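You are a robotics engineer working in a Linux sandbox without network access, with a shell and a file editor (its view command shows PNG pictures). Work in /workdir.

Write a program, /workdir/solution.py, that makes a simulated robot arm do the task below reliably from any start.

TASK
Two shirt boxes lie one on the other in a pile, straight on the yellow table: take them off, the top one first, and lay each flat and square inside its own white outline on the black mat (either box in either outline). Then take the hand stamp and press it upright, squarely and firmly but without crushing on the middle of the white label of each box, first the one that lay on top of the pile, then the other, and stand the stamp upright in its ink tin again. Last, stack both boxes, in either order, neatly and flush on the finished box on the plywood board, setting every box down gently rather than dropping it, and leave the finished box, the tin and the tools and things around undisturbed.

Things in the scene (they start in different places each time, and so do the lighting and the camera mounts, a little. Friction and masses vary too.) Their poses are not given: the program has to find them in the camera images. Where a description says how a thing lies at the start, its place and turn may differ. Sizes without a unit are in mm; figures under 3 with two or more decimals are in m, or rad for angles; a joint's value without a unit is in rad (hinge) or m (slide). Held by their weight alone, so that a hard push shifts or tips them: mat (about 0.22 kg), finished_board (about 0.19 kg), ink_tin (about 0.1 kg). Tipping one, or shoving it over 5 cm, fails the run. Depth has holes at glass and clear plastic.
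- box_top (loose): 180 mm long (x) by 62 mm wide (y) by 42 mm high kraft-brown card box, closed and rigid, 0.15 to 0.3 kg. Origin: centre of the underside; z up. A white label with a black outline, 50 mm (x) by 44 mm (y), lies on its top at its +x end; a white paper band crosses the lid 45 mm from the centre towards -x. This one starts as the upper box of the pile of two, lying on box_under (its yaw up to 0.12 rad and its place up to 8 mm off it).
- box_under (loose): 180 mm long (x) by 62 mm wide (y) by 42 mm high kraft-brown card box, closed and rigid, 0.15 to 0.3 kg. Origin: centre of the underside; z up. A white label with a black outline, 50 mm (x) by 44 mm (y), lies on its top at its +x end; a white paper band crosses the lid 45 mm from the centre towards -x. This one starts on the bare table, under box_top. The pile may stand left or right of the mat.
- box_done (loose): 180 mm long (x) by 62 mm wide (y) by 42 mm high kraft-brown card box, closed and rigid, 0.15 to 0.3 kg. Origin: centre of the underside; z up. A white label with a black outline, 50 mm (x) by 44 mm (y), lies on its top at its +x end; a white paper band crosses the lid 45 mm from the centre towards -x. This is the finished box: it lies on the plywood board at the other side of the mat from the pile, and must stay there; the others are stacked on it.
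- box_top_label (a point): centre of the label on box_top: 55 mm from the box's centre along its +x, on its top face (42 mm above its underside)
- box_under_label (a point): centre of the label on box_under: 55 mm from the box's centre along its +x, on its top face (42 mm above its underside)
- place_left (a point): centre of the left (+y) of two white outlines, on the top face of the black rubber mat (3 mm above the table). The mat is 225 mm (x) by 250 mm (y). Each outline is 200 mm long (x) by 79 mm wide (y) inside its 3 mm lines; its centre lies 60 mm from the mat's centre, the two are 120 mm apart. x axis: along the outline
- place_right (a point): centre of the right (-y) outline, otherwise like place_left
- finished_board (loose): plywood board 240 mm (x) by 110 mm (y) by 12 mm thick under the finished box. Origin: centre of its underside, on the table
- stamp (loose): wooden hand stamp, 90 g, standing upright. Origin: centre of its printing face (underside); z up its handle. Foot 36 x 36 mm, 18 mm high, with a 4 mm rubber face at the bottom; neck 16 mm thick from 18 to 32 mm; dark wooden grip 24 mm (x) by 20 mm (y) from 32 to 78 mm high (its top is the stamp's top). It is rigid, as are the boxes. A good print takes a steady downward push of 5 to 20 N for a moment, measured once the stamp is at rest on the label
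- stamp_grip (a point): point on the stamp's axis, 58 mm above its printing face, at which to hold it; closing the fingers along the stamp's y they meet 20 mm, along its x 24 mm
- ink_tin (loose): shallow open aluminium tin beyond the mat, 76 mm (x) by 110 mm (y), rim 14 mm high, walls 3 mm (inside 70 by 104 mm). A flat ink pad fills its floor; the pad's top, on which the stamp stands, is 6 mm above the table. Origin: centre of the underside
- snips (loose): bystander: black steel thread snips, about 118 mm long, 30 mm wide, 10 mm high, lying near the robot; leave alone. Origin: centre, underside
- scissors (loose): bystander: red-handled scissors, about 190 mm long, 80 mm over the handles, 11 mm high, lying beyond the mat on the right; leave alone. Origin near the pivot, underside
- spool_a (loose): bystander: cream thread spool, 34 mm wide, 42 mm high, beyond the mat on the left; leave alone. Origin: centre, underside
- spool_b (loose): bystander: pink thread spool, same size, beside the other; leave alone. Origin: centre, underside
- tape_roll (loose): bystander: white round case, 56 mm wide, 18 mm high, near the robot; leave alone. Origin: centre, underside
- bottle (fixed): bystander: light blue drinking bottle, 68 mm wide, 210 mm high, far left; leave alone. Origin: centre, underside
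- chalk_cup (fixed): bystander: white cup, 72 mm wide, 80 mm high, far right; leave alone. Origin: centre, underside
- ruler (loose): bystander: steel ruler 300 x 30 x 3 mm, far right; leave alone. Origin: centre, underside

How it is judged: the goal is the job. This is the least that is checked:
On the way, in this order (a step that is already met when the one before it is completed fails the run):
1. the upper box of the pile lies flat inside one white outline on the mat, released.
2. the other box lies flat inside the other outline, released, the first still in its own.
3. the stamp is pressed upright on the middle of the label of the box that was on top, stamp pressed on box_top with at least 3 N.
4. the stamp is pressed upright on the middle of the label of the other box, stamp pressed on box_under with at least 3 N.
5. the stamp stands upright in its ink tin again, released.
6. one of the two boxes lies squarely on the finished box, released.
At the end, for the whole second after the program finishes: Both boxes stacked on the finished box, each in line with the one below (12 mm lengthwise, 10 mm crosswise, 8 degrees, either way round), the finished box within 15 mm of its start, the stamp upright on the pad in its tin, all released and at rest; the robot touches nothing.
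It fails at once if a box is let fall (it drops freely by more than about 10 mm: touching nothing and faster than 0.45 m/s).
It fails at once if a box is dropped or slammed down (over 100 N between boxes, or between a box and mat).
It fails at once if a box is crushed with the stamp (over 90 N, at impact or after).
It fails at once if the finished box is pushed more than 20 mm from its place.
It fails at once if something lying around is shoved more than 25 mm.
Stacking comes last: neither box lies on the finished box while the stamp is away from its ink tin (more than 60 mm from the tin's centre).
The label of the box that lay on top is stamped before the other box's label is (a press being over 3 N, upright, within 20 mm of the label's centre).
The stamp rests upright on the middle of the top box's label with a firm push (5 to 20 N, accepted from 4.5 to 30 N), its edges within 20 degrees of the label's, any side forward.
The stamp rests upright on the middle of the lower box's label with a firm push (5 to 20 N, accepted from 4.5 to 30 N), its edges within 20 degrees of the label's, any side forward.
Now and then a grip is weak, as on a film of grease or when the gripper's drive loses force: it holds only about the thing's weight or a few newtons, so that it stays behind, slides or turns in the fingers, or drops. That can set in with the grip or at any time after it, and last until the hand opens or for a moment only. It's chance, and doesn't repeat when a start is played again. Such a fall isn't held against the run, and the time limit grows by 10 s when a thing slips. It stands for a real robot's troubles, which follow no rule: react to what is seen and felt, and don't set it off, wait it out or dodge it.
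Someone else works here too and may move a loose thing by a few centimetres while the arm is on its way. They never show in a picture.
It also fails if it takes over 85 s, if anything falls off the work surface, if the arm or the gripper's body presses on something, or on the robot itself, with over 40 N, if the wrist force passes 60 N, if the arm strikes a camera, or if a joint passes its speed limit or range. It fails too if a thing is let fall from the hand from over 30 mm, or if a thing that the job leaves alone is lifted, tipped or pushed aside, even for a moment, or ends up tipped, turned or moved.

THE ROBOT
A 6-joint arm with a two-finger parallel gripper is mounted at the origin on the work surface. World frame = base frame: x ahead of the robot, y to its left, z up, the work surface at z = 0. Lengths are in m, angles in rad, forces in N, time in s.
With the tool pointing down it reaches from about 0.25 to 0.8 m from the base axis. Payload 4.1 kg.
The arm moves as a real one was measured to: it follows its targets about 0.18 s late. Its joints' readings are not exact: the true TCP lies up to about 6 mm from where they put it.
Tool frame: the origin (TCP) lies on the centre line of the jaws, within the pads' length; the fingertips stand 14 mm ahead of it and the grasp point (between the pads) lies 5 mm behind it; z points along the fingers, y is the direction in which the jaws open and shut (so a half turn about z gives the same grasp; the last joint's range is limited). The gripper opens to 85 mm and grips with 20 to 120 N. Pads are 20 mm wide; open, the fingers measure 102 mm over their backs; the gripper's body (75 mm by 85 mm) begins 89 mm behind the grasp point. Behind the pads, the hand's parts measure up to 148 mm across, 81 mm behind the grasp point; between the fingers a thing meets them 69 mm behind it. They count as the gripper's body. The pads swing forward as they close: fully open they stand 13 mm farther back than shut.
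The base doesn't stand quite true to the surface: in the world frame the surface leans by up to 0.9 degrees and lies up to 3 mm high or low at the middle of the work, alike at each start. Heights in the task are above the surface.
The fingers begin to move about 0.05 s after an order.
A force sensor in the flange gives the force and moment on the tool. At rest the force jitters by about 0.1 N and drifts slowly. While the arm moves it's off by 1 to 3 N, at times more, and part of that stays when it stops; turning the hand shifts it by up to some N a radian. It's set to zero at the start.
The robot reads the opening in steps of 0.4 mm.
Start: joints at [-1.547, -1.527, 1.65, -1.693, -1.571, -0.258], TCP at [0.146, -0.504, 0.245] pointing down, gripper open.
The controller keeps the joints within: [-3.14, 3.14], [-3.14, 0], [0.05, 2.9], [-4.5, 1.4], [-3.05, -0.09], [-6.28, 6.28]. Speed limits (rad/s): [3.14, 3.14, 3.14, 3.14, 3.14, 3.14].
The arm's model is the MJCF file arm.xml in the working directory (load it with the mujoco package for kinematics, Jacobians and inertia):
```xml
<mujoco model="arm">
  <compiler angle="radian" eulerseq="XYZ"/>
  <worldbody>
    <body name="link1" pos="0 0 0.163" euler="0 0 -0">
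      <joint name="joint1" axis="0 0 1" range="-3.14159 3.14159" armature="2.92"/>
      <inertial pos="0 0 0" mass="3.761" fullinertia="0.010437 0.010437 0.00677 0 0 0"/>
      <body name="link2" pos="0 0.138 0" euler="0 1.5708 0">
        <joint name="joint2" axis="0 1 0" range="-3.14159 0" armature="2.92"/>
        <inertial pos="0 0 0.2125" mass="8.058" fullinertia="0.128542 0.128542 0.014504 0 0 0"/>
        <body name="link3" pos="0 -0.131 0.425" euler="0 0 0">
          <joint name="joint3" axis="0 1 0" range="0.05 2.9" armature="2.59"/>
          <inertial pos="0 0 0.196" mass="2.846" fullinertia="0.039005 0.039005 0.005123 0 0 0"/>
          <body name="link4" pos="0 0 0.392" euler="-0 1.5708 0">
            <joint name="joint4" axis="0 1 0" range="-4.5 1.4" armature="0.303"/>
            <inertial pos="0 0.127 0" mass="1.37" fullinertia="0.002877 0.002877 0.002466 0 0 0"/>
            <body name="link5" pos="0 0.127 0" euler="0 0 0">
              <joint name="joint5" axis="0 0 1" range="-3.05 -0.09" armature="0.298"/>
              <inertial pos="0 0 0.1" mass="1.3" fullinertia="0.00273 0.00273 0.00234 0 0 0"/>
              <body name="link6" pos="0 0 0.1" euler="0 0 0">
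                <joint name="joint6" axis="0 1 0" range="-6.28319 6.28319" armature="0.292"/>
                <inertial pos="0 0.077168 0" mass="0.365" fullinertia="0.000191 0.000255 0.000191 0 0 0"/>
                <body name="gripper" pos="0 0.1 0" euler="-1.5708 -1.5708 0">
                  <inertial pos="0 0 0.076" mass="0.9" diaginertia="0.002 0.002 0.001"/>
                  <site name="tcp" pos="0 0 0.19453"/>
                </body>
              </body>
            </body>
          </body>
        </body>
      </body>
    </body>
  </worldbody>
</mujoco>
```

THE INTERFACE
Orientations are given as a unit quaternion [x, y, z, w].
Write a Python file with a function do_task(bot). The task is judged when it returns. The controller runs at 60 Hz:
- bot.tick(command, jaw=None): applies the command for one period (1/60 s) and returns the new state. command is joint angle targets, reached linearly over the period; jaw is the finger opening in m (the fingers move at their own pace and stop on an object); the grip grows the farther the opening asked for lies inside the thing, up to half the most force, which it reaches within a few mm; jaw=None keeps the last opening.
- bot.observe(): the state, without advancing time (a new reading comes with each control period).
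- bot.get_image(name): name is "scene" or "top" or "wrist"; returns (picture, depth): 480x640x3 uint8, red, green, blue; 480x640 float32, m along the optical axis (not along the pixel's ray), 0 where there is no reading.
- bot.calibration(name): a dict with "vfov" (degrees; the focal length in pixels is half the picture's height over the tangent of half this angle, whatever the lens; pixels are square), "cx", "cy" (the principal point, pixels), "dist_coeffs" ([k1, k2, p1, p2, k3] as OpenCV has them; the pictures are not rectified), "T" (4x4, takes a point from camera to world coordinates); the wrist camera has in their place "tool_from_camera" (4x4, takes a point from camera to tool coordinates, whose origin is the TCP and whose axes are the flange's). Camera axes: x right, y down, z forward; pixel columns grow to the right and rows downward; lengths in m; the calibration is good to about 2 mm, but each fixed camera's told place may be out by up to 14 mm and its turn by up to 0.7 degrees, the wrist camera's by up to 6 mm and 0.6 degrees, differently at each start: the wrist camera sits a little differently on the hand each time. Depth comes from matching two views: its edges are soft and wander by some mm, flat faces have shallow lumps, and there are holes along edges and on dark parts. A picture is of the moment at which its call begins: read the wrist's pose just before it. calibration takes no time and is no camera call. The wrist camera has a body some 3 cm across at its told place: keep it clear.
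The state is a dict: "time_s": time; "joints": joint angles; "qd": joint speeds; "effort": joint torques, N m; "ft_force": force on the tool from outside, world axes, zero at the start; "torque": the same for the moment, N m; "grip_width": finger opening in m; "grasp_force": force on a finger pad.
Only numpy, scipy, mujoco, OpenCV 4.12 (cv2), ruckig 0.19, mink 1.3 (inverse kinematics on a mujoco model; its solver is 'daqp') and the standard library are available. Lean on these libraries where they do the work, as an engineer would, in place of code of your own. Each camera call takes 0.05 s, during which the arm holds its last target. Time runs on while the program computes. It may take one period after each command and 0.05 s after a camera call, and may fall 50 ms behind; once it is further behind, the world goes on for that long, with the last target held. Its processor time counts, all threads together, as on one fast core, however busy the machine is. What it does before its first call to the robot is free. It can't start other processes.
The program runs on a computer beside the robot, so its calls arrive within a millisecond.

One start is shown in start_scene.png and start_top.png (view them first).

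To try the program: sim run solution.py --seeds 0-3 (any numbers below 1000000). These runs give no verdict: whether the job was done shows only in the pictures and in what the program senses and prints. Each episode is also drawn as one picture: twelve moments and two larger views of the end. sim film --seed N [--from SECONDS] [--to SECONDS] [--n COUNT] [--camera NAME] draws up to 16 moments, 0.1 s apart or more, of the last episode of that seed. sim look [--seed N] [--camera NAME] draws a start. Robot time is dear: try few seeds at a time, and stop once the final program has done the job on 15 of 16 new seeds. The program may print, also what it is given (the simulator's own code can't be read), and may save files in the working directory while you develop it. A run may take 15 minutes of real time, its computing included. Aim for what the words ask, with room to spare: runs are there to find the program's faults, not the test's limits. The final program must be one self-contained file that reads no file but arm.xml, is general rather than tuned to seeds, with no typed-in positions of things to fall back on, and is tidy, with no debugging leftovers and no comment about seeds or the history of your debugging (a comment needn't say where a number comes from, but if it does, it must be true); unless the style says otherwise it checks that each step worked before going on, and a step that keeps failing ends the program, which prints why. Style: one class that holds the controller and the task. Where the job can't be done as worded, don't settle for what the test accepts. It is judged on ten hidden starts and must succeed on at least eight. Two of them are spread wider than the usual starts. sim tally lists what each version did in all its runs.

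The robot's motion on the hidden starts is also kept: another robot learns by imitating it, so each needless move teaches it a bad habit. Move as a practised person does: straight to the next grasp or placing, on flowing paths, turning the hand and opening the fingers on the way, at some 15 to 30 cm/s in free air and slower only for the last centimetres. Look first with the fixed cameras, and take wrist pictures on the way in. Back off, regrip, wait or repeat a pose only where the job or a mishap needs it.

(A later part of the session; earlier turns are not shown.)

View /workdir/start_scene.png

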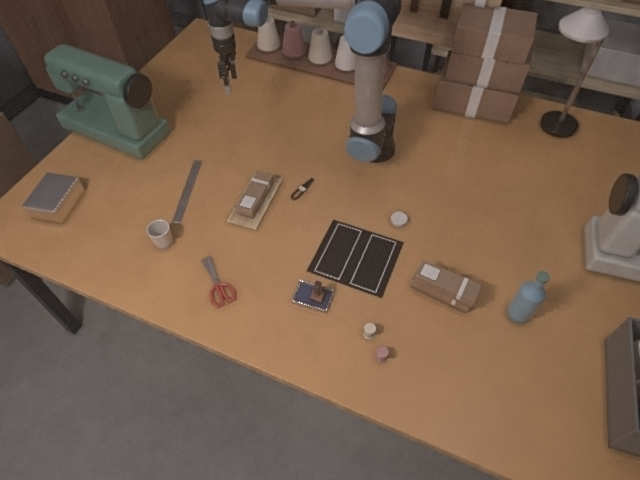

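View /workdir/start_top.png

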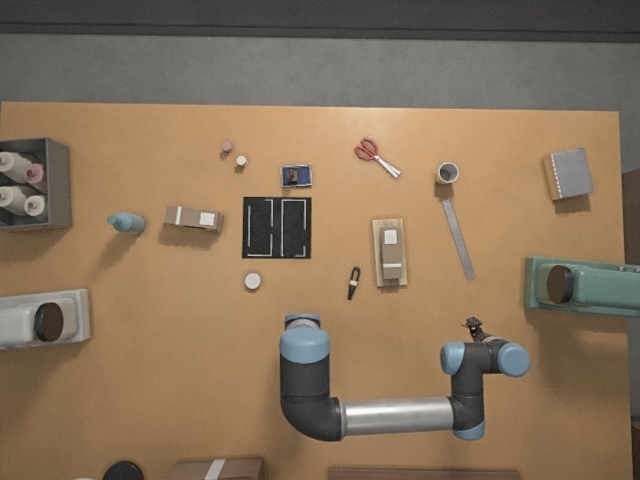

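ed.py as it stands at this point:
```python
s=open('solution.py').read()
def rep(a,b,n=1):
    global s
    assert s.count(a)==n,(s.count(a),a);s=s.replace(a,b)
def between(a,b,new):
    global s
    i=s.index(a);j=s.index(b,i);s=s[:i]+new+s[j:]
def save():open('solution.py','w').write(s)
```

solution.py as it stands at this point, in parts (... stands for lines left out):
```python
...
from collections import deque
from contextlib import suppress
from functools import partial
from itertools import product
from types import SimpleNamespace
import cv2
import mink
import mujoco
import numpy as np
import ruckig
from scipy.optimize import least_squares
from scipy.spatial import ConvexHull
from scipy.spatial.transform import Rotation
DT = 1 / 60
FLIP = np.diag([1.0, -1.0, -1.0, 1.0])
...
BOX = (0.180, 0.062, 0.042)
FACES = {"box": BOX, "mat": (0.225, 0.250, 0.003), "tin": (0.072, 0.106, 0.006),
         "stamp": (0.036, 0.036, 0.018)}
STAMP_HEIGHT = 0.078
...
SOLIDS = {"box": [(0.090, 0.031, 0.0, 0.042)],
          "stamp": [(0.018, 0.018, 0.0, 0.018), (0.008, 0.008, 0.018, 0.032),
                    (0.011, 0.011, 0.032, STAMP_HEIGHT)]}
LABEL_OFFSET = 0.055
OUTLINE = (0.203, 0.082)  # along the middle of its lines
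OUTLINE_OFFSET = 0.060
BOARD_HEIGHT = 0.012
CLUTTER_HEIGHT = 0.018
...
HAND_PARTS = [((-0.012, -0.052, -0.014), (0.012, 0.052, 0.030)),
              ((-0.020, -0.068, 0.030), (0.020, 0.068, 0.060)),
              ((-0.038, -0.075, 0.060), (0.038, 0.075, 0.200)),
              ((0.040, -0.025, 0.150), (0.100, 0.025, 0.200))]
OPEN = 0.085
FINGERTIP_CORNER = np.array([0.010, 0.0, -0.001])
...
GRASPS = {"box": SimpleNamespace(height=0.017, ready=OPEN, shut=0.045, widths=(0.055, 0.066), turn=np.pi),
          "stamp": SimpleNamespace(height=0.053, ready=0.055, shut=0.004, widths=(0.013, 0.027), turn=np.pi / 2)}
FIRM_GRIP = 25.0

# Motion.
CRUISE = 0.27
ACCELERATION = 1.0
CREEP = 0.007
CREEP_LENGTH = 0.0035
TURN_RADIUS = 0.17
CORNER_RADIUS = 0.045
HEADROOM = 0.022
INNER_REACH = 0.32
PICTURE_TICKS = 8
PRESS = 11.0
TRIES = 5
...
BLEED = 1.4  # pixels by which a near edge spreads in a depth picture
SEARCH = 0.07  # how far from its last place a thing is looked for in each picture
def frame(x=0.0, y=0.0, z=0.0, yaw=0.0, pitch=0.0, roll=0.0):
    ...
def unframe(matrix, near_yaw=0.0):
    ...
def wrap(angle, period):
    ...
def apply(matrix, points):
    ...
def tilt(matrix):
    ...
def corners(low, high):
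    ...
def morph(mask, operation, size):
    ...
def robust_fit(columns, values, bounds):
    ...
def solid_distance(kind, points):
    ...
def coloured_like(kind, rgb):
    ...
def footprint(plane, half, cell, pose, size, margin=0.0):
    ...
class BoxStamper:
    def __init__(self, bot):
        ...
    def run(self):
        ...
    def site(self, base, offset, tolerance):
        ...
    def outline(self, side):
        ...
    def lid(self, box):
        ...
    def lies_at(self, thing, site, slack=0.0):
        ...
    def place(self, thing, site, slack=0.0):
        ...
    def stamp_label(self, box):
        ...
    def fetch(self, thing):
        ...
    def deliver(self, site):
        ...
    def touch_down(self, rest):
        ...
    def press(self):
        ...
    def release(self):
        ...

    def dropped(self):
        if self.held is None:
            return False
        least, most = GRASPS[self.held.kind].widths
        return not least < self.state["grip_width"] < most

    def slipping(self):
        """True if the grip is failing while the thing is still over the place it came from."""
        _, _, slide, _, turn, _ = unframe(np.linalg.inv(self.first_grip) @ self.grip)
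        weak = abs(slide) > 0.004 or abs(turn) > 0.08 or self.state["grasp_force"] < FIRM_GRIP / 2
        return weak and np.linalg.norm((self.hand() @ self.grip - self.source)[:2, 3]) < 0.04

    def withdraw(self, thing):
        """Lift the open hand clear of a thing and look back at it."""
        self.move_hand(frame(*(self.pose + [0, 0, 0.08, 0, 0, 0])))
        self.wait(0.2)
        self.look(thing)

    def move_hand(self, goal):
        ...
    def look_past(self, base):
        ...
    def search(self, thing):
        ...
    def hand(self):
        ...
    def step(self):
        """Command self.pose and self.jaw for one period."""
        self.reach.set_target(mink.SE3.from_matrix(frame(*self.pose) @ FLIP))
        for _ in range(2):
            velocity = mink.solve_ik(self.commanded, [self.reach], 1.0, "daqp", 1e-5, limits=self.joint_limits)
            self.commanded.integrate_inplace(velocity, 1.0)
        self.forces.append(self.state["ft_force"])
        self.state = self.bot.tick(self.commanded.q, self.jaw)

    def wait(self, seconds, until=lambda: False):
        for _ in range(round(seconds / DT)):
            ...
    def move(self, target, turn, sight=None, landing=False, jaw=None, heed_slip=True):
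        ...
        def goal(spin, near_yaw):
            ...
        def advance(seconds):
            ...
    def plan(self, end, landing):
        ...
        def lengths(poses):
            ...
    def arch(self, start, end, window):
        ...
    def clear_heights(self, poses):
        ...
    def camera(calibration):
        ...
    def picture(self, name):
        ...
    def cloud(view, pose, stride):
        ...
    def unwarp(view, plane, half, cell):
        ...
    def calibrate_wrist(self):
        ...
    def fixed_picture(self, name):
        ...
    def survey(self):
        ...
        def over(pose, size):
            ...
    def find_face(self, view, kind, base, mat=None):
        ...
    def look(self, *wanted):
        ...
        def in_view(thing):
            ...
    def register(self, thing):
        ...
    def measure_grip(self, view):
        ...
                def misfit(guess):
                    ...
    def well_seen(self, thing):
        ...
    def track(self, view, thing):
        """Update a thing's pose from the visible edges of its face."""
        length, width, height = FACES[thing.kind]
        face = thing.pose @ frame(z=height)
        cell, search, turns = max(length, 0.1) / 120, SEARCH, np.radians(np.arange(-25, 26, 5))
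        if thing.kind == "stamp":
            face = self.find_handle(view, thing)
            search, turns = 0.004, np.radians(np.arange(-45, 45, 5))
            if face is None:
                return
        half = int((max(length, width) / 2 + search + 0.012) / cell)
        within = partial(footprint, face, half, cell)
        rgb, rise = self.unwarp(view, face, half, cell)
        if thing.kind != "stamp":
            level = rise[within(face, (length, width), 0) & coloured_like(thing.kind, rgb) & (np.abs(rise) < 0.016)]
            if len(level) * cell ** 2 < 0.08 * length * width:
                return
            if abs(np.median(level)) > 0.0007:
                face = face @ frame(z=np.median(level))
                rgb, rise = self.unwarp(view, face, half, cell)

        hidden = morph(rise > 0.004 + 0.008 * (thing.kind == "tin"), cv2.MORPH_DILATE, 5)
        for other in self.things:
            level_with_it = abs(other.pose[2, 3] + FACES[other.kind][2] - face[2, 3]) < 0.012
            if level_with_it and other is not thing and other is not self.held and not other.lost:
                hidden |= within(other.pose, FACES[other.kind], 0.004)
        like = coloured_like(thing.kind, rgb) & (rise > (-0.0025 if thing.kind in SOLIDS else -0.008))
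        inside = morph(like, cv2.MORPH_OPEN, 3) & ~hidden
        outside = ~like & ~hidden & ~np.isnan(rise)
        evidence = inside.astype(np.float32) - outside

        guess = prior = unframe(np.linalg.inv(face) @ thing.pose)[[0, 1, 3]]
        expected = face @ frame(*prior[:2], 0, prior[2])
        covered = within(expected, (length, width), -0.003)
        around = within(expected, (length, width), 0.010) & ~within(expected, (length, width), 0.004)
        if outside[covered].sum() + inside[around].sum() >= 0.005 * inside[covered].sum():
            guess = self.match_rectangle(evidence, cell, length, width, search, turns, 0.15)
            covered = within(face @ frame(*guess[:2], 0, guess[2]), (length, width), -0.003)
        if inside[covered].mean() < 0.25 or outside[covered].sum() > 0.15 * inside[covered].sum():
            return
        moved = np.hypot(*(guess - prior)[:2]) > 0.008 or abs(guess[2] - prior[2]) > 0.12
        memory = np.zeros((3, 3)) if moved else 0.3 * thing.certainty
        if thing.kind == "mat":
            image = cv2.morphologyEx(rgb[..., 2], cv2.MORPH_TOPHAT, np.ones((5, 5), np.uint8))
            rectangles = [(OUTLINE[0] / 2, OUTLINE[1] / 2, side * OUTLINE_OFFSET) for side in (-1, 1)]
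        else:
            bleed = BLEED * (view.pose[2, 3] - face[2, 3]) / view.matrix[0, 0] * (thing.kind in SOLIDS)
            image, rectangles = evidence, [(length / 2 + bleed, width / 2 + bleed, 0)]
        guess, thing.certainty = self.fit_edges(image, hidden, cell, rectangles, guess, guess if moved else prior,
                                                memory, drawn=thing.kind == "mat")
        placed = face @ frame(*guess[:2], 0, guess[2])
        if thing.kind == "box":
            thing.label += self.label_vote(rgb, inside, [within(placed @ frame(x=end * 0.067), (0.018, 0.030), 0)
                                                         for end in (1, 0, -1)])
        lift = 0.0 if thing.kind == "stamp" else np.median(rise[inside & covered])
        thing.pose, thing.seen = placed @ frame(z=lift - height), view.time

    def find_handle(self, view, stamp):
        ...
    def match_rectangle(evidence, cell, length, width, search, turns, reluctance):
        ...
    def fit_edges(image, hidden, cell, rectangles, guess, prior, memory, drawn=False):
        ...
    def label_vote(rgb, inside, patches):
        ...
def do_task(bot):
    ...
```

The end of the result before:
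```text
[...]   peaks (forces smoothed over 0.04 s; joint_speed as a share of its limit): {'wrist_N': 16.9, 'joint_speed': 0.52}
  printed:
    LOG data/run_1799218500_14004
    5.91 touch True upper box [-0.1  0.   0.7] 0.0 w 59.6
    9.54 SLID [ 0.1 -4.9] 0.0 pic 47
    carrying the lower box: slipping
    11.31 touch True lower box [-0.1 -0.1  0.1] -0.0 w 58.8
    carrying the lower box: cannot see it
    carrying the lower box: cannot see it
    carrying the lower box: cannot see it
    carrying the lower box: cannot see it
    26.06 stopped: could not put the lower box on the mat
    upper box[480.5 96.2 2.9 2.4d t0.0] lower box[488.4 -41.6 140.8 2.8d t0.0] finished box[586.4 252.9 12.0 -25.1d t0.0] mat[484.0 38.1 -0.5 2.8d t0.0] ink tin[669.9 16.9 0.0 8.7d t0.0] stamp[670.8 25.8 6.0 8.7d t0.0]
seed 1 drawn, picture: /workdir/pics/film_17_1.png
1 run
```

```bash
cd /workdir; python lg.py last looks 0 17; python lg.py last ticks 8.7 10.2 | cut -c1-130; python lg.py last plot 0 17; python lg.py last pics 11.5 16
```

View /workdir/pics/f.png

View /workdir/pics/m.png

```text
3 0.36 upper[364.4 -308.6 40.7 78.2 c3] 
4 0.54 upper[364.4 -308.4 40.7 77.6 c6] 
5 0.72 upper[362.0 -308.1 40.6 79.1 c8] 
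6 0.91 upper[361.5 -307.8 40.4 78.6 c5] 
7 1.09 upper[362.9 -307.9 40.5 77.3 c14] 
8 1.27 upper[363.2 -307.8 40.6 77.6 c17] 
9 1.46 upper[362.6 -306.9 40.4 78.5 c25] 
10 1.64 upper[362.2 -306.4 40.2 78.1 c24] 
11 1.82 upper[361.5 -306.4 40.2 78.1 c26] 
12 2.01 upper[361.3 -306.5 40.2 78.1 c27] 
13 2.19 upper[361.1 -306.7 40.2 78.2 c22] 
14 2.52 [  0.  -17.8   0. ]
15 2.71 [  0.1 -17.8   0. ]
16 2.89 [  0.1 -17.8   0. ]
17 3.08 [  0.1 -17.8   0. ]
18 3.26 [  0.1 -17.8   0. ]
19 3.44 [  0.1 -17.8   0. ]
20 3.62 [  0.1 -17.8   0. ]
21 3.81 lower[354.7 -305.7 -1.7 74.1 c1] [  0.1 -17.8   0. ]
22 3.99 [  0.  -17.8   0. ]
23 4.17 [  0.1 -17.8   0. ]
24 4.36 mat[482.8 38.2 -0.3 3.0 c4] [  0.1 -17.8   0. ]
25 4.54 mat[482.2 38.0 -0.4 2.8 c22] [  0.2 -17.8   0. ]
26 4.72 mat[481.7 37.8 -0.5 2.6 c25] [  0.1 -17.8   0. ]
27 4.91 mat[481.4 37.3 -0.4 2.6 c17] [  0.1 -17.8   0. ]
28 5.86 mat[481.1 37.4 -0.3 2.8 c24] [  0.1 -17.8   0. ]
29 6.04 upper[478.4 97.4 3.2 3.1 c5] 
30 6.22 upper[478.2 97.0 3.2 2.7 c14] mat[481.2 37.5 -0.2 2.7 c17] 
31 6.41 upper[478.0 96.9 3.2 2.6 c20] 
32 6.59 mat[481.5 37.6 -0.4 2.7 c44] 
33 6.78 upper[478.9 97.2 3.0 3.1 c25] 
34 6.96 mat[482.7 38.1 -0.6 2.8 c49] 
35 7.14 upper[479.0 96.7 2.8 3.3 c17] mat[483.1 37.9 -0.6 2.8 c45] 
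36 7.33 mat[483.4 38.4 -0.6 2.7 c42] 
37 7.51 mat[484.0 38.1 -0.5 2.8 c34] 
38 7.69 lower[355.3 -306.0 -1.8 74.1 c2] 
39 7.88 lower[356.3 -307.1 -2.0 74.7 c5] 
40 8.06 lower[357.1 -307.3 -2.0 75.0 c14] 
41 8.24 lower[357.6 -307.5 -1.9 74.8 c26] 
42 8.43 lower[358.4 -305.8 -1.8 74.8 c23] 
43 8.61 lower[358.8 -305.5 -1.8 74.9 c24] 
44 8.79 lower[358.9 -305.7 -1.8 74.8 c21] 
45 9.12 [ -0.  -17.7   0. ]
46 9.31 [ -0.4 -17.8   0. ]
47 9.49 [ -0.3 -22.7   0. ]
48 9.81 [ -0.3 -22.7   0. ]
49 9.99 [ -0.3 -22.7   0. ]
50 10.18 [ -0.3 -22.7   0. ]
51 11.26 [ -0.3 -22.6   0. ]
52 11.44 lower[358.8 -306.4 -1.7 75.3 c6] 
53 11.62 lower[359.0 -306.6 -1.7 75.0 c15] 
54 11.81 lower[359.1 -306.4 -1.7 75.0 c17] 
55 12.16 [ -0.6 -17.8   0. ]
56 12.34 [ -0.6 -17.9   0. ]
57 12.53 [ -0.6 -17.9   0. ]
58 12.71 [ -0.5 -17.9   0. ]
59 12.89 [ -0.6 -17.9   0. ]
60 13.07 [ -0.  -17.9   0. ]
61 13.26 [ -0.6 -17.9   0. ]
62 13.44 [ -0.6 -17.9   0. ]
63 13.62 [ -0.6 -17.9   0. ]
64 13.81 [ -0.4 -17.9   0. ]
65 13.99 upper[479.1 96.4 2.9 3.0 c8] [ -0.6 -17.9   0. ]
66 14.18 upper[480.2 96.4 2.9 2.6 c7] [ -0.6 -17.9   0. ]
67 14.36 upper[480.1 96.7 3.0 2.6 c7] [ -0.6 -17.9   0. ]
68 14.54 upper[479.9 96.7 3.0 2.9 c7] [ -0.6 -17.9   0. ]
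69 14.72 upper[480.0 96.5 3.0 2.4 c7] [ -0.6 -17.9   0. ]
70 14.91 upper[479.9 96.8 3.0 2.8 c7] [ -0.6 -17.9   0. ]
71 15.09 upper[479.8 96.7 3.0 2.9 c7] [ -0.6 -17.9   0. ]
72 15.28 upper[479.8 96.9 3.0 2.8 c6] [ -0.6 -17.9   0. ]
73 15.47 upper[480.0 96.6 3.0 2.5 c7] [ -0.6 -17.9   0. ]
74 15.66 upper[480.0 96.3 3.0 2.4 c15] [ -0.6 -17.9   0. ]
75 15.84 [ -0.6 -17.8   0. ]
76 16.02 upper[480.2 96.3 2.9 2.3 c24] [ -0.3 -17.9   0. ]
77 16.21 [ -0.6 -17.9   0. ]
78 16.51 [ -0.4 -17.9   0. ]
79 16.69 upper[479.7 96.4 2.9 2.5 c28] [ -0.6 -17.9   0. ]
80 16.88 [ -0.6 -17.9   0. ]
8.708 [ 358.8 -305.5   16.1] [ 358.3 -306.1   26.1] F [-1.8 -0.8 -0.5] M [ 0.4  1.5 -2.1] w 84.8 g 0.0
8.725 [ 358.8 -305.5   15.8] [ 358.3 -306.    24.9] F [-1.7 -0.5 -0.4] M [ 0.1  1.3 -2.3] w 84.8 g 0.0
8.742 [ 358.8 -305.5   15.6] [ 358.3 -306.    23.8] F [-1.6 -0.8 -0.4] M [-0.4  1.2 -1.1] w 84.8 g 0.0
8.758 [ 358.8 -305.5   15.5] [ 358.3 -305.9   22.7] F [-1.4 -0.5 -0.2] M [-0.7  0.7 -2.1] w 84.8 g 0.0
8.775 [ 358.8 -305.5   15.3] [ 358.4 -305.9   21.8] F [-1.7 -0.5 -0.4] M [-0.4  0.1 -1.6] w 84.8 g 0.0
8.792 [ 358.8 -305.5   15.2] [ 358.4 -305.8   20.9] F [-1.6 -0.3 -0.3] M [ 0.3  1.2 -2.9] w 84.8 g 0.0
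8.858 [ 358.9 -305.6   15.2] [ 358.6 -305.7   18.4] F [-2.  -0.9  0.3] M [ 0.4  0.5 -2.5] w 84.8 g 0.0
8.875 [ 358.9 -305.6   15.2] [ 358.6 -305.7   17.9] F [-2.  -0.7  0.2] M [ 0.3  0.8 -3. ] w 84.8 g 0.0
8.892 [ 358.9 -305.6   15.2] [ 358.6 -305.6   17.4] F [-1.9 -0.9 -0. ] M [-0.4  0.6 -2.5] w 84.8 g 0.0
8.908 [ 358.9 -305.6   15.2] [ 358.7 -305.6   17.1] F [-2.2 -0.8 -0.3] M [-0.3  0.9 -2.8] w 84.8 g 0.0
8.925 [ 358.9 -305.6   15.2] [ 358.7 -305.6   16.8] F [-2.2 -0.6 -0.2] M [-1.1 -0.1 -1.6] w 83.7 g 0.0
8.942 [ 358.9 -305.6   15.2] [ 358.7 -305.6   16.5] F [-2.1 -0.7 -0.2] M [-1.9 -0.7 -2.6] w 81.4 g 0.0
8.958 [ 358.9 -305.6   15.2] [ 358.7 -305.6   16.3] F [-2.1 -0.5 -0.3] M [-0.4  0.9 -3.5] w 79.2 g 0.0
8.975 [ 358.9 -305.6   15.2] [ 358.8 -305.6   16.1] F [-2.1 -0.6 -0.4] M [-1.3  1.1 -2.1] w 76.5 g 0.0
8.992 [ 358.9 -305.6   15.2] [ 358.8 -305.6   16. ] F [-1.8 -0.5 -0.3] M [-0.3  0.9 -2.5] w 74.3 g 0.0
9.008 [ 358.9 -305.6   15.2] [ 358.8 -305.6   15.8] F [-2.  -0.6 -0.3] M [-0.9  0.4 -2.3] w 71.6 g 0.0
9.025 [ 358.9 -305.6   15.2] [ 358.8 -305.6   15.7] F [-1.7 -0.7 -0.3] M [-0.7 -0.  -1.5] w 69.0 g 0.0
9.042 [ 358.9 -305.6   15.2] [ 358.8 -305.6   15.6] F [-1.8 -0.7 -0.2] M [-0.5 -0.  -1.4] w 66.7 g 0.0
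9.058 [ 358.9 -305.6   15.2] [ 358.8 -305.6   15.6] F [-1.8 -0.7 -0.2] M [-0.9 -0.1 -2.4] w 64.1 g 0.0
9.075 [ 358.9 -305.6   15.2] [ 358.8 -305.6   15.5] F [ 1.3  1.1 10.1] M [ 34.5 -63.   -9.4] w 61.8 g 7.2
9.092 [ 358.9 -305.6   15.2] [ 359.  -305.8   15.7] F [-3.9  2.6 29.6] M [115.4 111.3  -3.1] w 59.9 g 60.2
9.108 [ 358.9 -305.6   15.2] [ 359.2 -306.1   16.1] F [-2.   2.8 17.3] M [126.5  62.8  -2.6] w 59.9 g 64.3
9.125 [ 358.9 -305.6   15.2] [ 359.2 -306.1   16.1] F [-2.4  1.  13.2] M [57.7 53.1 -5.2] w 59.9 g 63.5
9.192 [ 358.9 -305.6   15.5] [ 359.2 -306.1   16. ] F [-2.7  2.1 16.6] M [95.1 76.6 -5.7] w 59.9 g 64.0
9.208 [ 358.9 -305.6   16. ] [ 359.2 -306.1   16. ] F [-2.9  2.1 16.8] M [97.9 79.4 -5.6] w 59.9 g 64.0
9.225 [ 358.9 -305.6   16.9] [ 359.2 -306.1   16. ] F [-2.7  2.2 16.7] M [97.3 80.4 -5.2] w 59.9 g 64.0
9.242 [ 358.9 -305.6   18. ] [ 359.3 -306.1   16.1] F [-2.7  1.8 15.3] M [83.8 70.  -4.2] w 59.9 g 63.9
9.258 [ 358.9 -305.6   19.4] [ 359.2 -306.1   16.1] F [-2.   0.4 11.9] M [44.7 41.6 -4.4] w 59.9 g 63.6
9.275 [ 358.9 -305.6   21. ] [ 359.2 -306.1   16.1] F [-1.  -1.6  5.7] M [-17.4  -7.   -2.4] w 59.9 g 63.0
9.292 [ 358.9 -305.6   23. ] [ 359.2 -306.    16.2] F [-1.3 -1.3  0.8] M [-19.3  -9.1  -1.7] w 59.6 g 64.2
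9.308 [ 358.9 -305.6   29.6] [ 359.1 -305.9   16.3] F [-1.7 -0.4 -3.3] M [ 2.1 -0.5 -2.7] w 59.6 g 65.0
9.375 [ 358.9 -305.5   37.5] [ 358.7 -305.3   18.6] F [-2.3 -1.1 -3.5] M [ 5.4  4.2 -1.6] w 59.6 g 64.9
9.392 [ 359.1 -305.1   40.8] [ 358.7 -305.3   19.8] F [-2.2 -0.5 -3.4] M [ 3.9  2.4 -2.9] w 59.6 g 64.9
9.408 [ 359.5 -304.2   43.9] [ 358.7 -305.3   21. ] F [-1.6 -0.4 -3.6] M [-2.7 -6.6 -1.8] w 60.7 g 35.9
9.425 [ 360.1 -302.9   46.7] [ 358.7 -305.3   22.4] F [-2.  -0.5 -3.2] M [-1.4  2.7 -1.7] w 61.1 g 20.3
9.442 [ 360.8 -301.2   49.1] [ 358.7 -305.3   24.1] F [-2.1 -0.7 -2.3] M [-2.   2.2 -1.9] w 61.1 g 19.3
9.458 [ 361.7 -299.1   51.1] [ 358.7 -305.2   26. ] F [-2.3 -0.1 -4.8] M [ 4.8 13.4 -1.6] w 59.6 g 53.4
9.475 [ 362.5 -296.9   53. ] [ 358.8 -305.    28.1] F [-2.5 -1.  -4.3] M [-4.6 10.7 -1.8] w 58.8 g 73.8
9.492 [ 365.8 -289.5   56.2] [ 358.9 -304.8   30.3] F [-2.4 -0.9 -3.9] M [-12.3   7.6  -2.3] w 58.8 g 73.8
9.558 [ 369.5 -281.3   57.5] [ 360.6 -301.7   39.8] F [-1.6 -0.8 -1.6] M [-9.8  3.2 -2.1] w 58.8 g 73.8
9.575 [ 370.7 -278.8   57.8] [ 361.2 -300.5   42. ] F [-1.6  0.2 -0.9] M [ 0.3 -1.1 -2.1] w 58.8 g 73.8
9.592 [ 371.6 -276.7   58.1] [ 361.9 -299.1   44. ] F [-2.4 -1.4 -1.3] M [-18.4   7.1  -2.1] w 58.8 g 73.9
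9.608 [ 372.4 -275.1   58.4] [ 362.6 -297.6   45.8] F [-3.1 -2.  -1.7] M [-25.1  13.3  -1.8] w 58.8 g 73.9
9.625 [ 372.9 -273.9   58.7] [ 363.5 -295.8   47.5] F [-2.4 -2.3 -1.1] M [-15.7   7.4  -1.7] w 58.8 g 73.9
9.642 [ 373.3 -273.1   59.1] [ 364.4 -293.8   49. ] F [-2.4 -1.7 -2.1] M [-8.7  3.6 -2.6] w 58.8 g 73.9
9.658 [ 373.4 -272.8   59.5] [ 365.3 -291.7   50.3] F [-2.  -1.4 -1.9] M [-1.6 -0.4 -1.7] w 58.8 g 73.9
9.675 [ 373.4 -272.8   60. ] [ 366.2 -289.6   51.5] F [-1.3 -0.5 -2.4] M [ 4.6 -1.9 -3.2] w 58.8 g 73.9
9.692 [ 373.4 -272.8   60.2] [ 367.1 -287.6   52.6] F [-1.   0.1 -1.7] M [10.2 -3.9 -2.1] w 58.8 g 73.9
9.708 [ 373.4 -272.8   60.8] [ 368.  -285.6   53.6] F [-1.5  0.4 -1.7] M [14.7 -6.  -2.3] w 58.8 g 73.9
9.725 [ 373.4 -272.8   61.6] [ 368.7 -283.8   54.4] F [-1.3 -0.3 -2.4] M [16.5 -6.5 -2.4] w 58.8 g 73.9
9.742 [ 373.1 -273.5   62.1] [ 369.4 -282.2   55.2] F [-1.3  0.  -1.7] M [17.1 -7.1 -2.3] w 58.8 g 73.9
9.758 [ 372.7 -274.6   62.5] [ 370.  -280.8   55.9] F [-1.7  0.1 -2.1] M [17.  -5.9 -2.8] w 58.8 g 74.0
9.775 [ 372.1 -276.    62.6] [ 370.5 -279.6   56.6] F [-2.2  0.  -2.1] M [18.1 -6.6 -3.4] w 58.8 g 74.0
9.792 [ 371.4 -277.6   62.7] [ 371.  -278.5   57.3] F [-1.8 -0.2 -2. ] M [20.7 -7.6 -3.7] w 58.8 g 74.0
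9.808 [ 369.2 -282.7   62.8] [ 371.3 -277.7   57.9] F [-1.4  0.2 -1.9] M [22.2 -7.8 -4. ] w 58.8 g 74.0
9.875 [ 367.  -288.    62.7] [ 371.5 -277.2   60. ] F [-1.9  0.2 -2.4] M [14.6 -5.4 -3.3] w 58.8 g 74.0
9.892 [ 366.1 -290.    62.6] [ 371.3 -277.6   60.4] F [-1.9 -0.4 -2.6] M [ 7.3 -2.4 -2.9] w 58.8 g 74.0
9.908 [ 365.2 -292.    62.1] [ 371.1 -278.2   60.8] F [-1.9  0.4 -2.6] M [15.5 -6.1 -3.5] w 58.8 g 74.0
9.925 [ 364.4 -293.9   61.5] [ 370.8 -278.9   61.1] F [-1.8  0.8 -2.6] M [22. -8. -3.] w 58.8 g 74.0
9.942 [ 363.7 -295.8   60.7] [ 370.4 -279.9   61.3] F [-1.8  0.5 -2.8] M [18.1 -7.1 -3.4] w 58.8 g 74.0
9.958 [ 362.9 -297.5   59.7] [ 369.9 -281.    61.5] F [-1.9  0.3 -2.7] M [15.4 -5.3 -2.4] w 58.8 g 74.0
9.975 [ 362.3 -299.    58.4] [ 369.4 -282.3   61.6] F [-2.   0.4 -2.6] M [10.7 -3.9 -2.3] w 58.8 g 74.0
9.992 [ 360.8 -302.4   55.2] [ 368.8 -283.8   61.6] F [-1.8  0.1 -2.7] M [ 8.5 -2.7 -2.3] w 58.8 g 74.0
10.058 [ 359.8 -304.8   51.2] [ 366.2 -290.2   60.4] F [-1.4 -0.4 -1.8] M [-6.4  1.7 -2.9] w 58.8 g 74.0
10.075 [ 359.6 -305.4   49.5] [ 365.5 -291.7   59.9] F [-1.4 -1.2 -2.3] M [-11.9   4.   -1.6] w 58.8 g 74.0
10.092 [ 359.4 -305.8   47.8] [ 364.9 -293.2   59.2] F [-1.5 -0.5 -2.2] M [-1.9  6.7 -2.2] w 58.8 g 74.0
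10.108 [ 359.3 -306.1   46.1] [ 364.3 -294.6   58.5] F [-1.9 -0.6 -1. ] M [-3.8  2.1 -2.3] w 58.8 g 74.0
10.125 [ 359.2 -306.3   44.4] [ 363.7 -296.    57.7] F [-1.6 -0.8 -1.1] M [-6.8  3.7 -1.6] w 58.8 g 74.0
10.142 [ 359.2 -306.4   42.9] [ 363.2 -297.3   56.7] F [-1.3 -1.5 -1.3] M [-8.   3.3 -1.3] w 58.8 g 74.0
10.158 [ 359.2 -306.4   41.3] [ 362.7 -298.5   55.6] F [-2.1 -1.3 -1.4] M [-9.6  4.2 -1.2] w 58.8 g 74.0
10.175 [ 359.2 -306.4   38. ] [ 362.2 -299.6   54.4] F [-1.7 -0.6 -1.6] M [-9.8  4.1 -1. ] w 58.8 g 74.0
```

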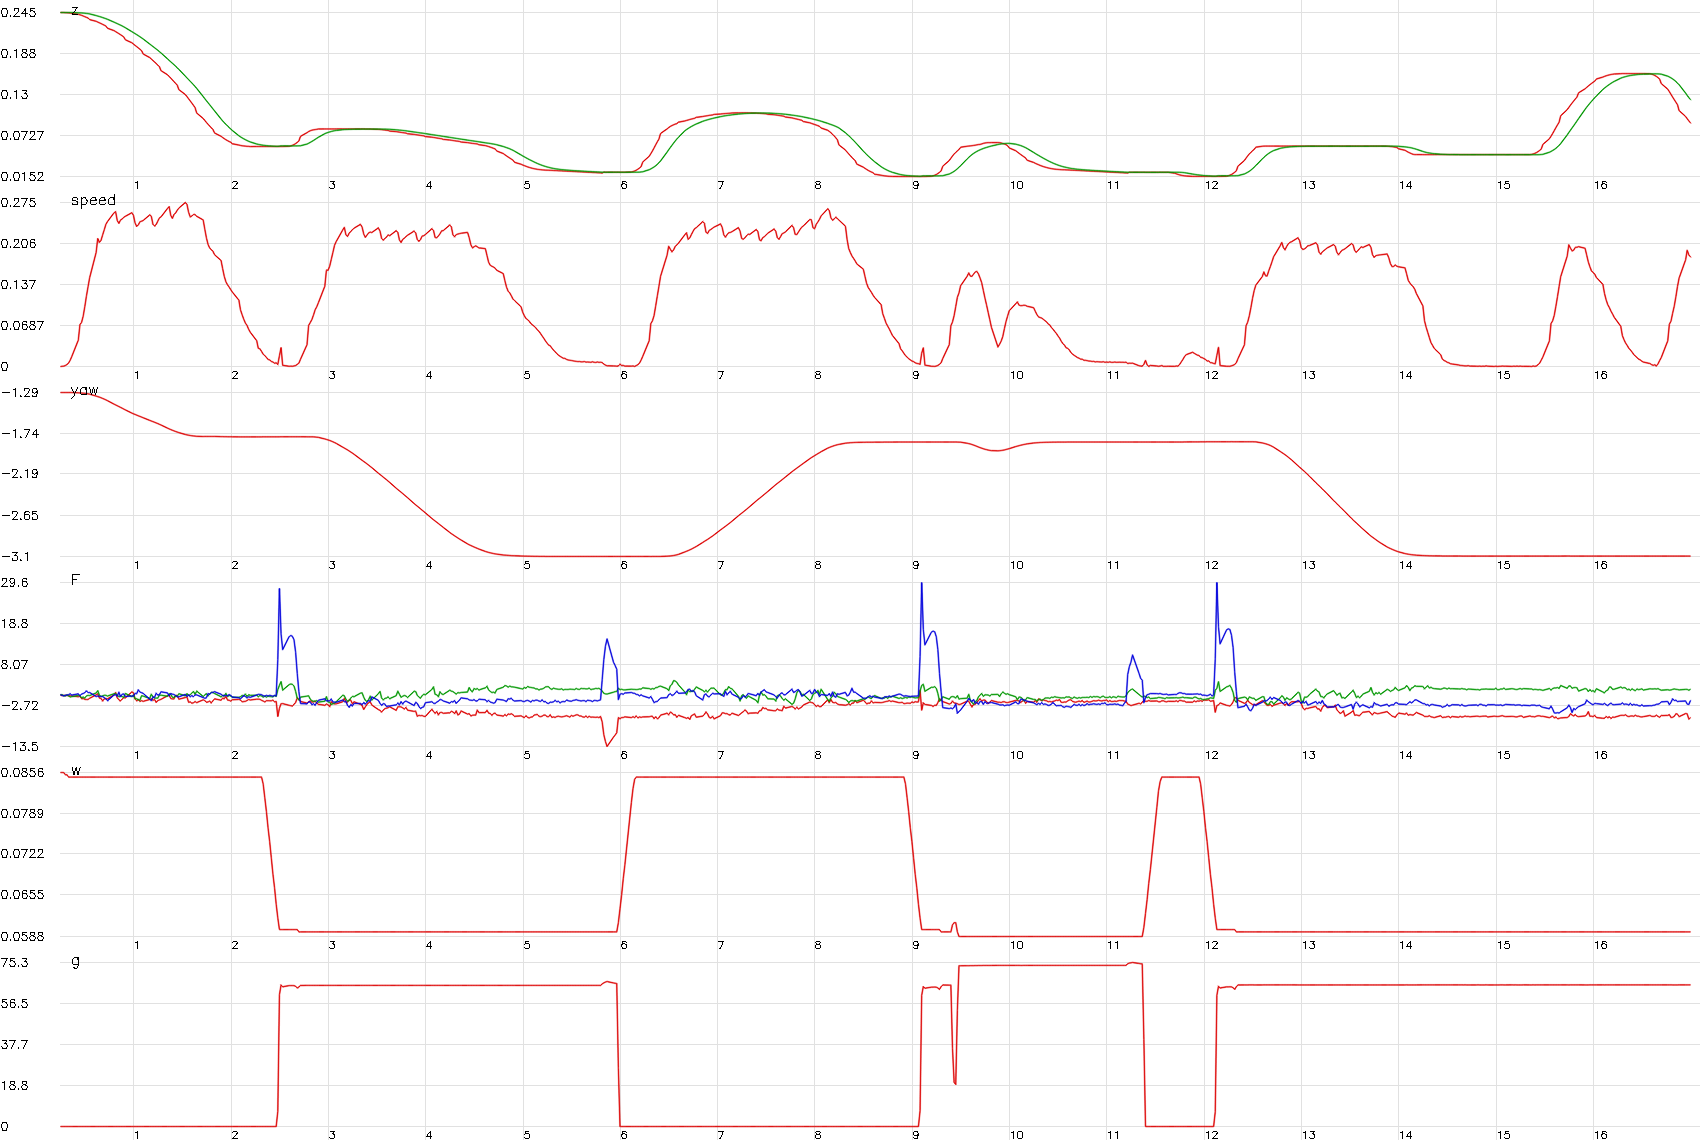

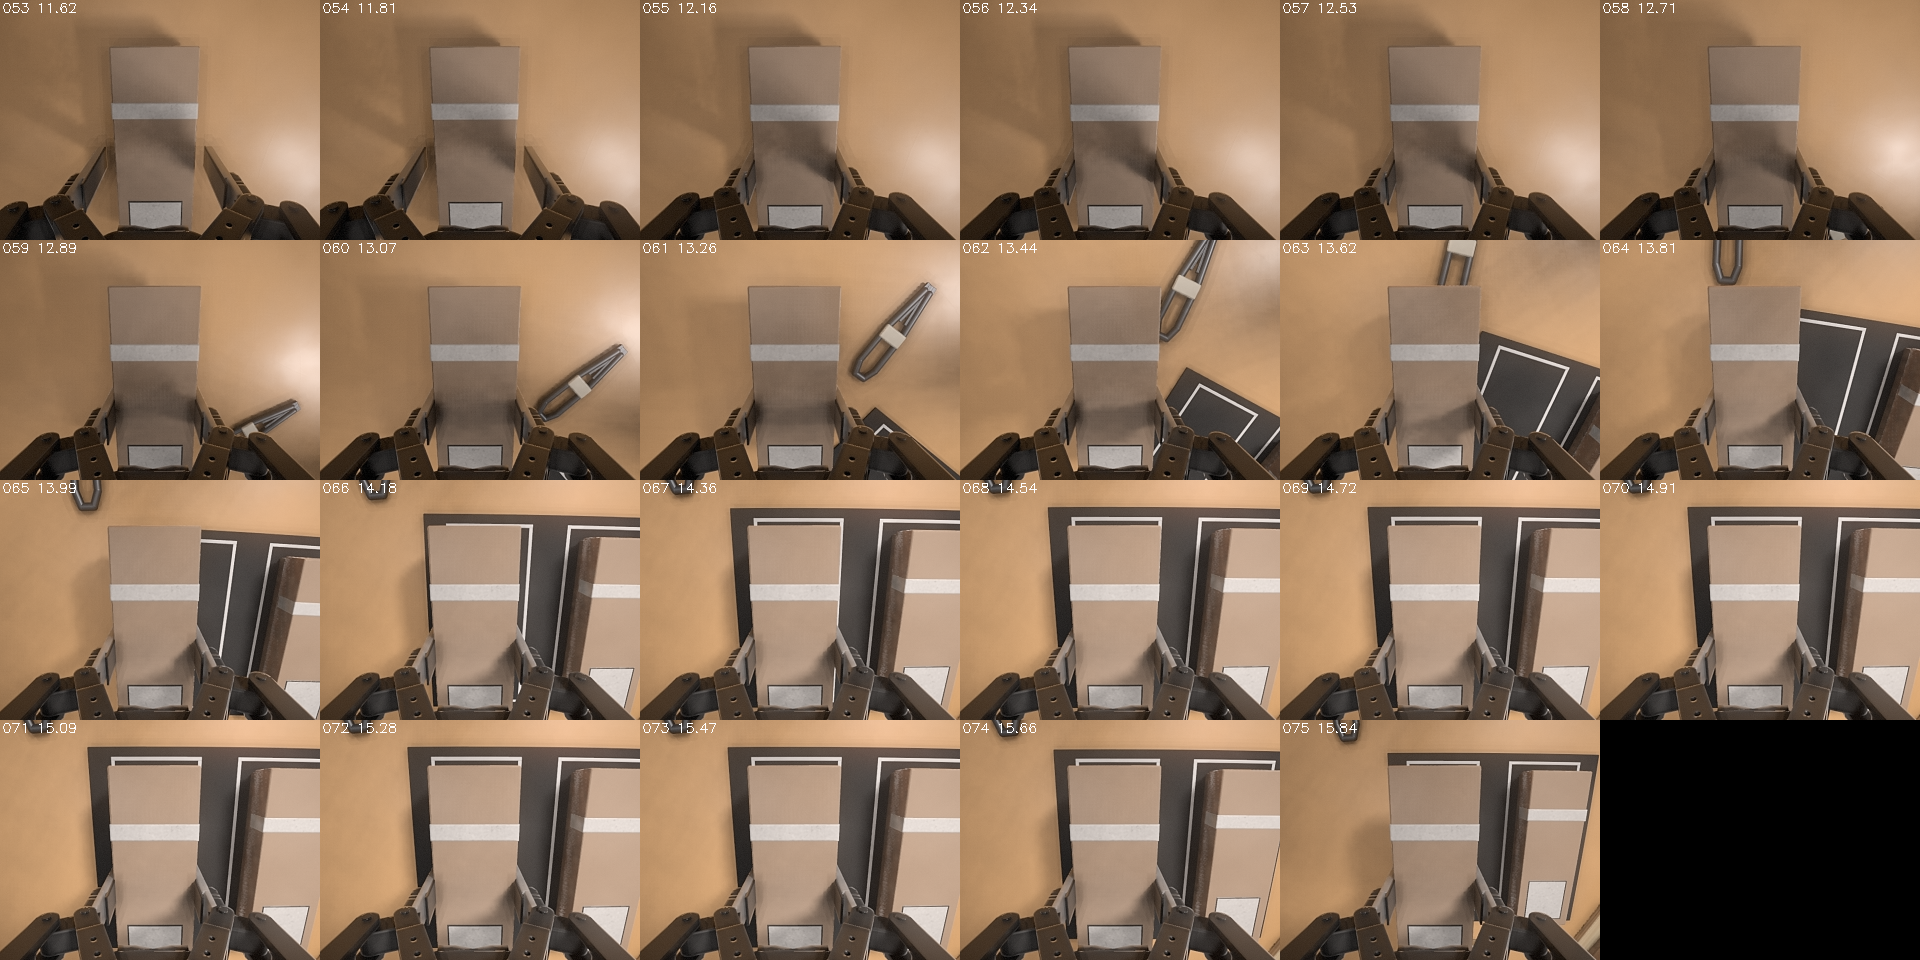

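```bash
cd /workdir; python - <<'E'
from ed import *
rep("        within = partial(footprint, face, half, cell)\n","        within = partial(footprint, face, half, cell)\n        enough = min(0.2 * length * width, 0.003) / cell ** 2\n")
rep("if len(level) * cell ** 2 < 0.08 * length * width:","if len(level) < enough / 3:")
rep("if inside[covered].mean() < 0.25 or","if inside[covered].sum() < enough or")
between("    def slipping(self):","    def withdraw",'''    def slipping(self):
        """True if the grip is failing while the thing is still near the place it came from."""
        _, _, slide, _, turn, _ = unframe(np.linalg.inv(self.first_grip) @ self.grip)
        failing = abs(slide) > 0.012 or abs(turn) > 0.15 or self.state["time_s"] - self.last_firm > 0.15
        return failing and np.linalg.norm((self.hand() @ self.grip - self.source)[:2, 3]) < 0.04

''')
rep('''        self.state = self.bot.tick(self.commanded.q, self.jaw)
''','''        self.state = self.bot.tick(self.commanded.q, self.jaw)
        if self.state["grasp_force"] > FIRM_GRIP:
            self.last_firm = self.state["time_s"]
''')
rep("CREEP_LENGTH = 0.0035","CREEP_LENGTH = 0.003")
save()
E
python mkdev.py; sim run dev.py --seeds 1-4
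```

```text
seed 1: ran (11.09 s, 0.17 s of it while the program computed)
  peaks (forces smoothed over 0.04 s; joint_speed as a share of its limit): {'wrist_N': 16.77, 'joint_speed': 0.5}
  printed:
    LOG data/run_1799218650_20587
    5.89 touch True upper box [-0.1  0.   0.7] 0.0 w 59.6
    9.53 SLID [ -0.4 -14.2] 0.0 pic 47
    carrying the lower box: slipping
    9.76 touch False lower box [1.6 0.6 0.1] -0.1 w 45.2
    the lower box fell out of the hand
    9.79 stopped: lost the lower box
    upper box[479.5 96.3 2.9 3.1d t0.0] lower box[359.1 -304.1 -1.6 74.7d t0.1] finished box[586.8 252.8 12.0 -25.1d t0.0] mat[483.9 38.3 -0.5 2.8d t0.0] ink tin[670.4 16.8 0.0 8.7d t0.0] stamp[671.2 25.6 6.0 8.7d t0.0]
seed 2: ran (39.09 s, 0.16 s of it while the program computed)
  peaks (forces smoothed over 0.04 s; joint_speed as a share of its limit): {'wrist_N': 22.42, 'joint_speed': 0.3}; upsets: ['mat was moved 19 mm at 3.7 s']
  printed:
    LOG data/run_1799218650_20586
    3.89 JUMP 18 mm mat[517.5 -136.9 -0.0 -4.6d t0.0] pic 21
    5.81 touch True upper box [-0.8  0.  -0.1] 0.0 w 59.6
    10.97 touch True lower box [0.5 0.1 0.2] 0.0 w 59.6
    carrying the stamp: cannot see it
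    18.94 touch True stamp [ 0.2 -0.  -0.2] 0.0 w 17.7
    19.96 press True 11.2 N
    21.98 touch True stamp [ 0.1 -0.  -0.4] 0.0 w 17.7
    22.99 press True 10.8 N
    25.27 touch True stamp [ 0.1 -0.   0.1] 0.0 w 17.7
    30.23 touch True upper box [0.1 0.1 0.1] 0.0 w 59.6
    36.54 touch True lower box [0.1 0.1 0.2] 0.0 w 59.6
    37.79 DONE
    upper box[389.1 223.2 56.1 -0.1d t0.0] lower box[389.8 222.9 98.3 -0.2d t0.0] finished box[388.0 224.4 14.1 -0.1d t0.0] mat[511.0 -137.8 1.4 -4.2d t0.0] ink tin[693.0 -58.9 1.5 -4.2d t0.0] stamp[691.9 -57.1 8.3 -4.1d t0.0]
seed 3: ran (38.25 s, 0.17 s of it while the program computed)
  peaks (forces smoothed over 0.04 s; joint_speed as a share of its limit): {'wrist_N': 38.92, 'joint_speed': 0.29}; upsets: ['mat was moved 25 mm at 3.6 s']
  printed:
    LOG data/run_1799218650_20588
    3.77 JUMP 25 mm mat[408.6 22.2 1.0 0.2d t0.0] pic 20
    5.97 touch True upper box [-0.2  0.   1. ] 0.0 w 59.6
    11.90 touch True lower box [-0.7  0.  -0.3] 0.0 w 59.6
    15.07 SLID [ 2.6 -0. ] 0.0 pic 71
    17.73 touch True stamp [ 0.4 -0.   0.1] 0.0 w 17.7
    18.68 press True 10.8 N
    20.60 touch True stamp [ 0.3 -0.   0.2] 0.0 w 17.7
    21.55 press True 10.6 N
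    24.13 touch True stamp [ 0.2 -0.   0. ] -0.0 w 17.7
    29.30 touch True upper box [-0.1 -0.  -0. ] 0.0 w 59.6
    35.70 touch True lower box [-0.   0.1  0.2] 0.0 w 59.6
    36.95 DONE
    upper box[455.0 397.7 56.9 -16.6d t0.0] lower box[455.2 397.2 99.1 -16.9d t0.0] finished box[454.6 399.3 15.1 -16.9d t0.0] mat[401.9 20.9 -0.1 0.0d t0.0] ink tin[622.4 -26.9 -0.2 6.3d t0.0] stamp[621.7 -25.6 6.8 6.4d t0.0]
seed 4: ran (10.72 s, 0.16 s of it while the program computed)
  peaks (forces smoothed over 0.04 s; joint_speed as a share of its limit): {'wrist_N': 43.97, 'joint_speed': 0.44}
  printed:
    LOG data/run_1799218650_20592
    5.88 touch True upper box [-0.1  0.   0.6] 0.0 w 59.6
    carrying the lower box: slipping
    9.39 touch False lower box [-0.   0.2  0.2] 0.0 w 44.9
    the lower box fell out of the hand
    9.43 stopped: lost the lower box
    upper box[486.5 58.1 3.6 -3.8d t0.0] lower box[472.2 -271.1 -0.4 40.9d t0.1] finished box[517.0 429.1 12.0 19.0d t0.0] mat[484.2 -0.2 0.2 -4.0d t0.0] ink tin[663.2 23.2 0.0 -0.3d t0.0] stamp[659.7 19.4 6.0 -0.3d t0.0]
seed 1 drawn, picture: /workdir/pics/film_21_1.png
seed 2 drawn, picture: /workdir/pics/film_21_2.png
seed 3 drawn, picture: /workdir/pics/film_21_3.png
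seed 4 drawn, picture: /workdir/pics/film_21_4.png
4 run
```

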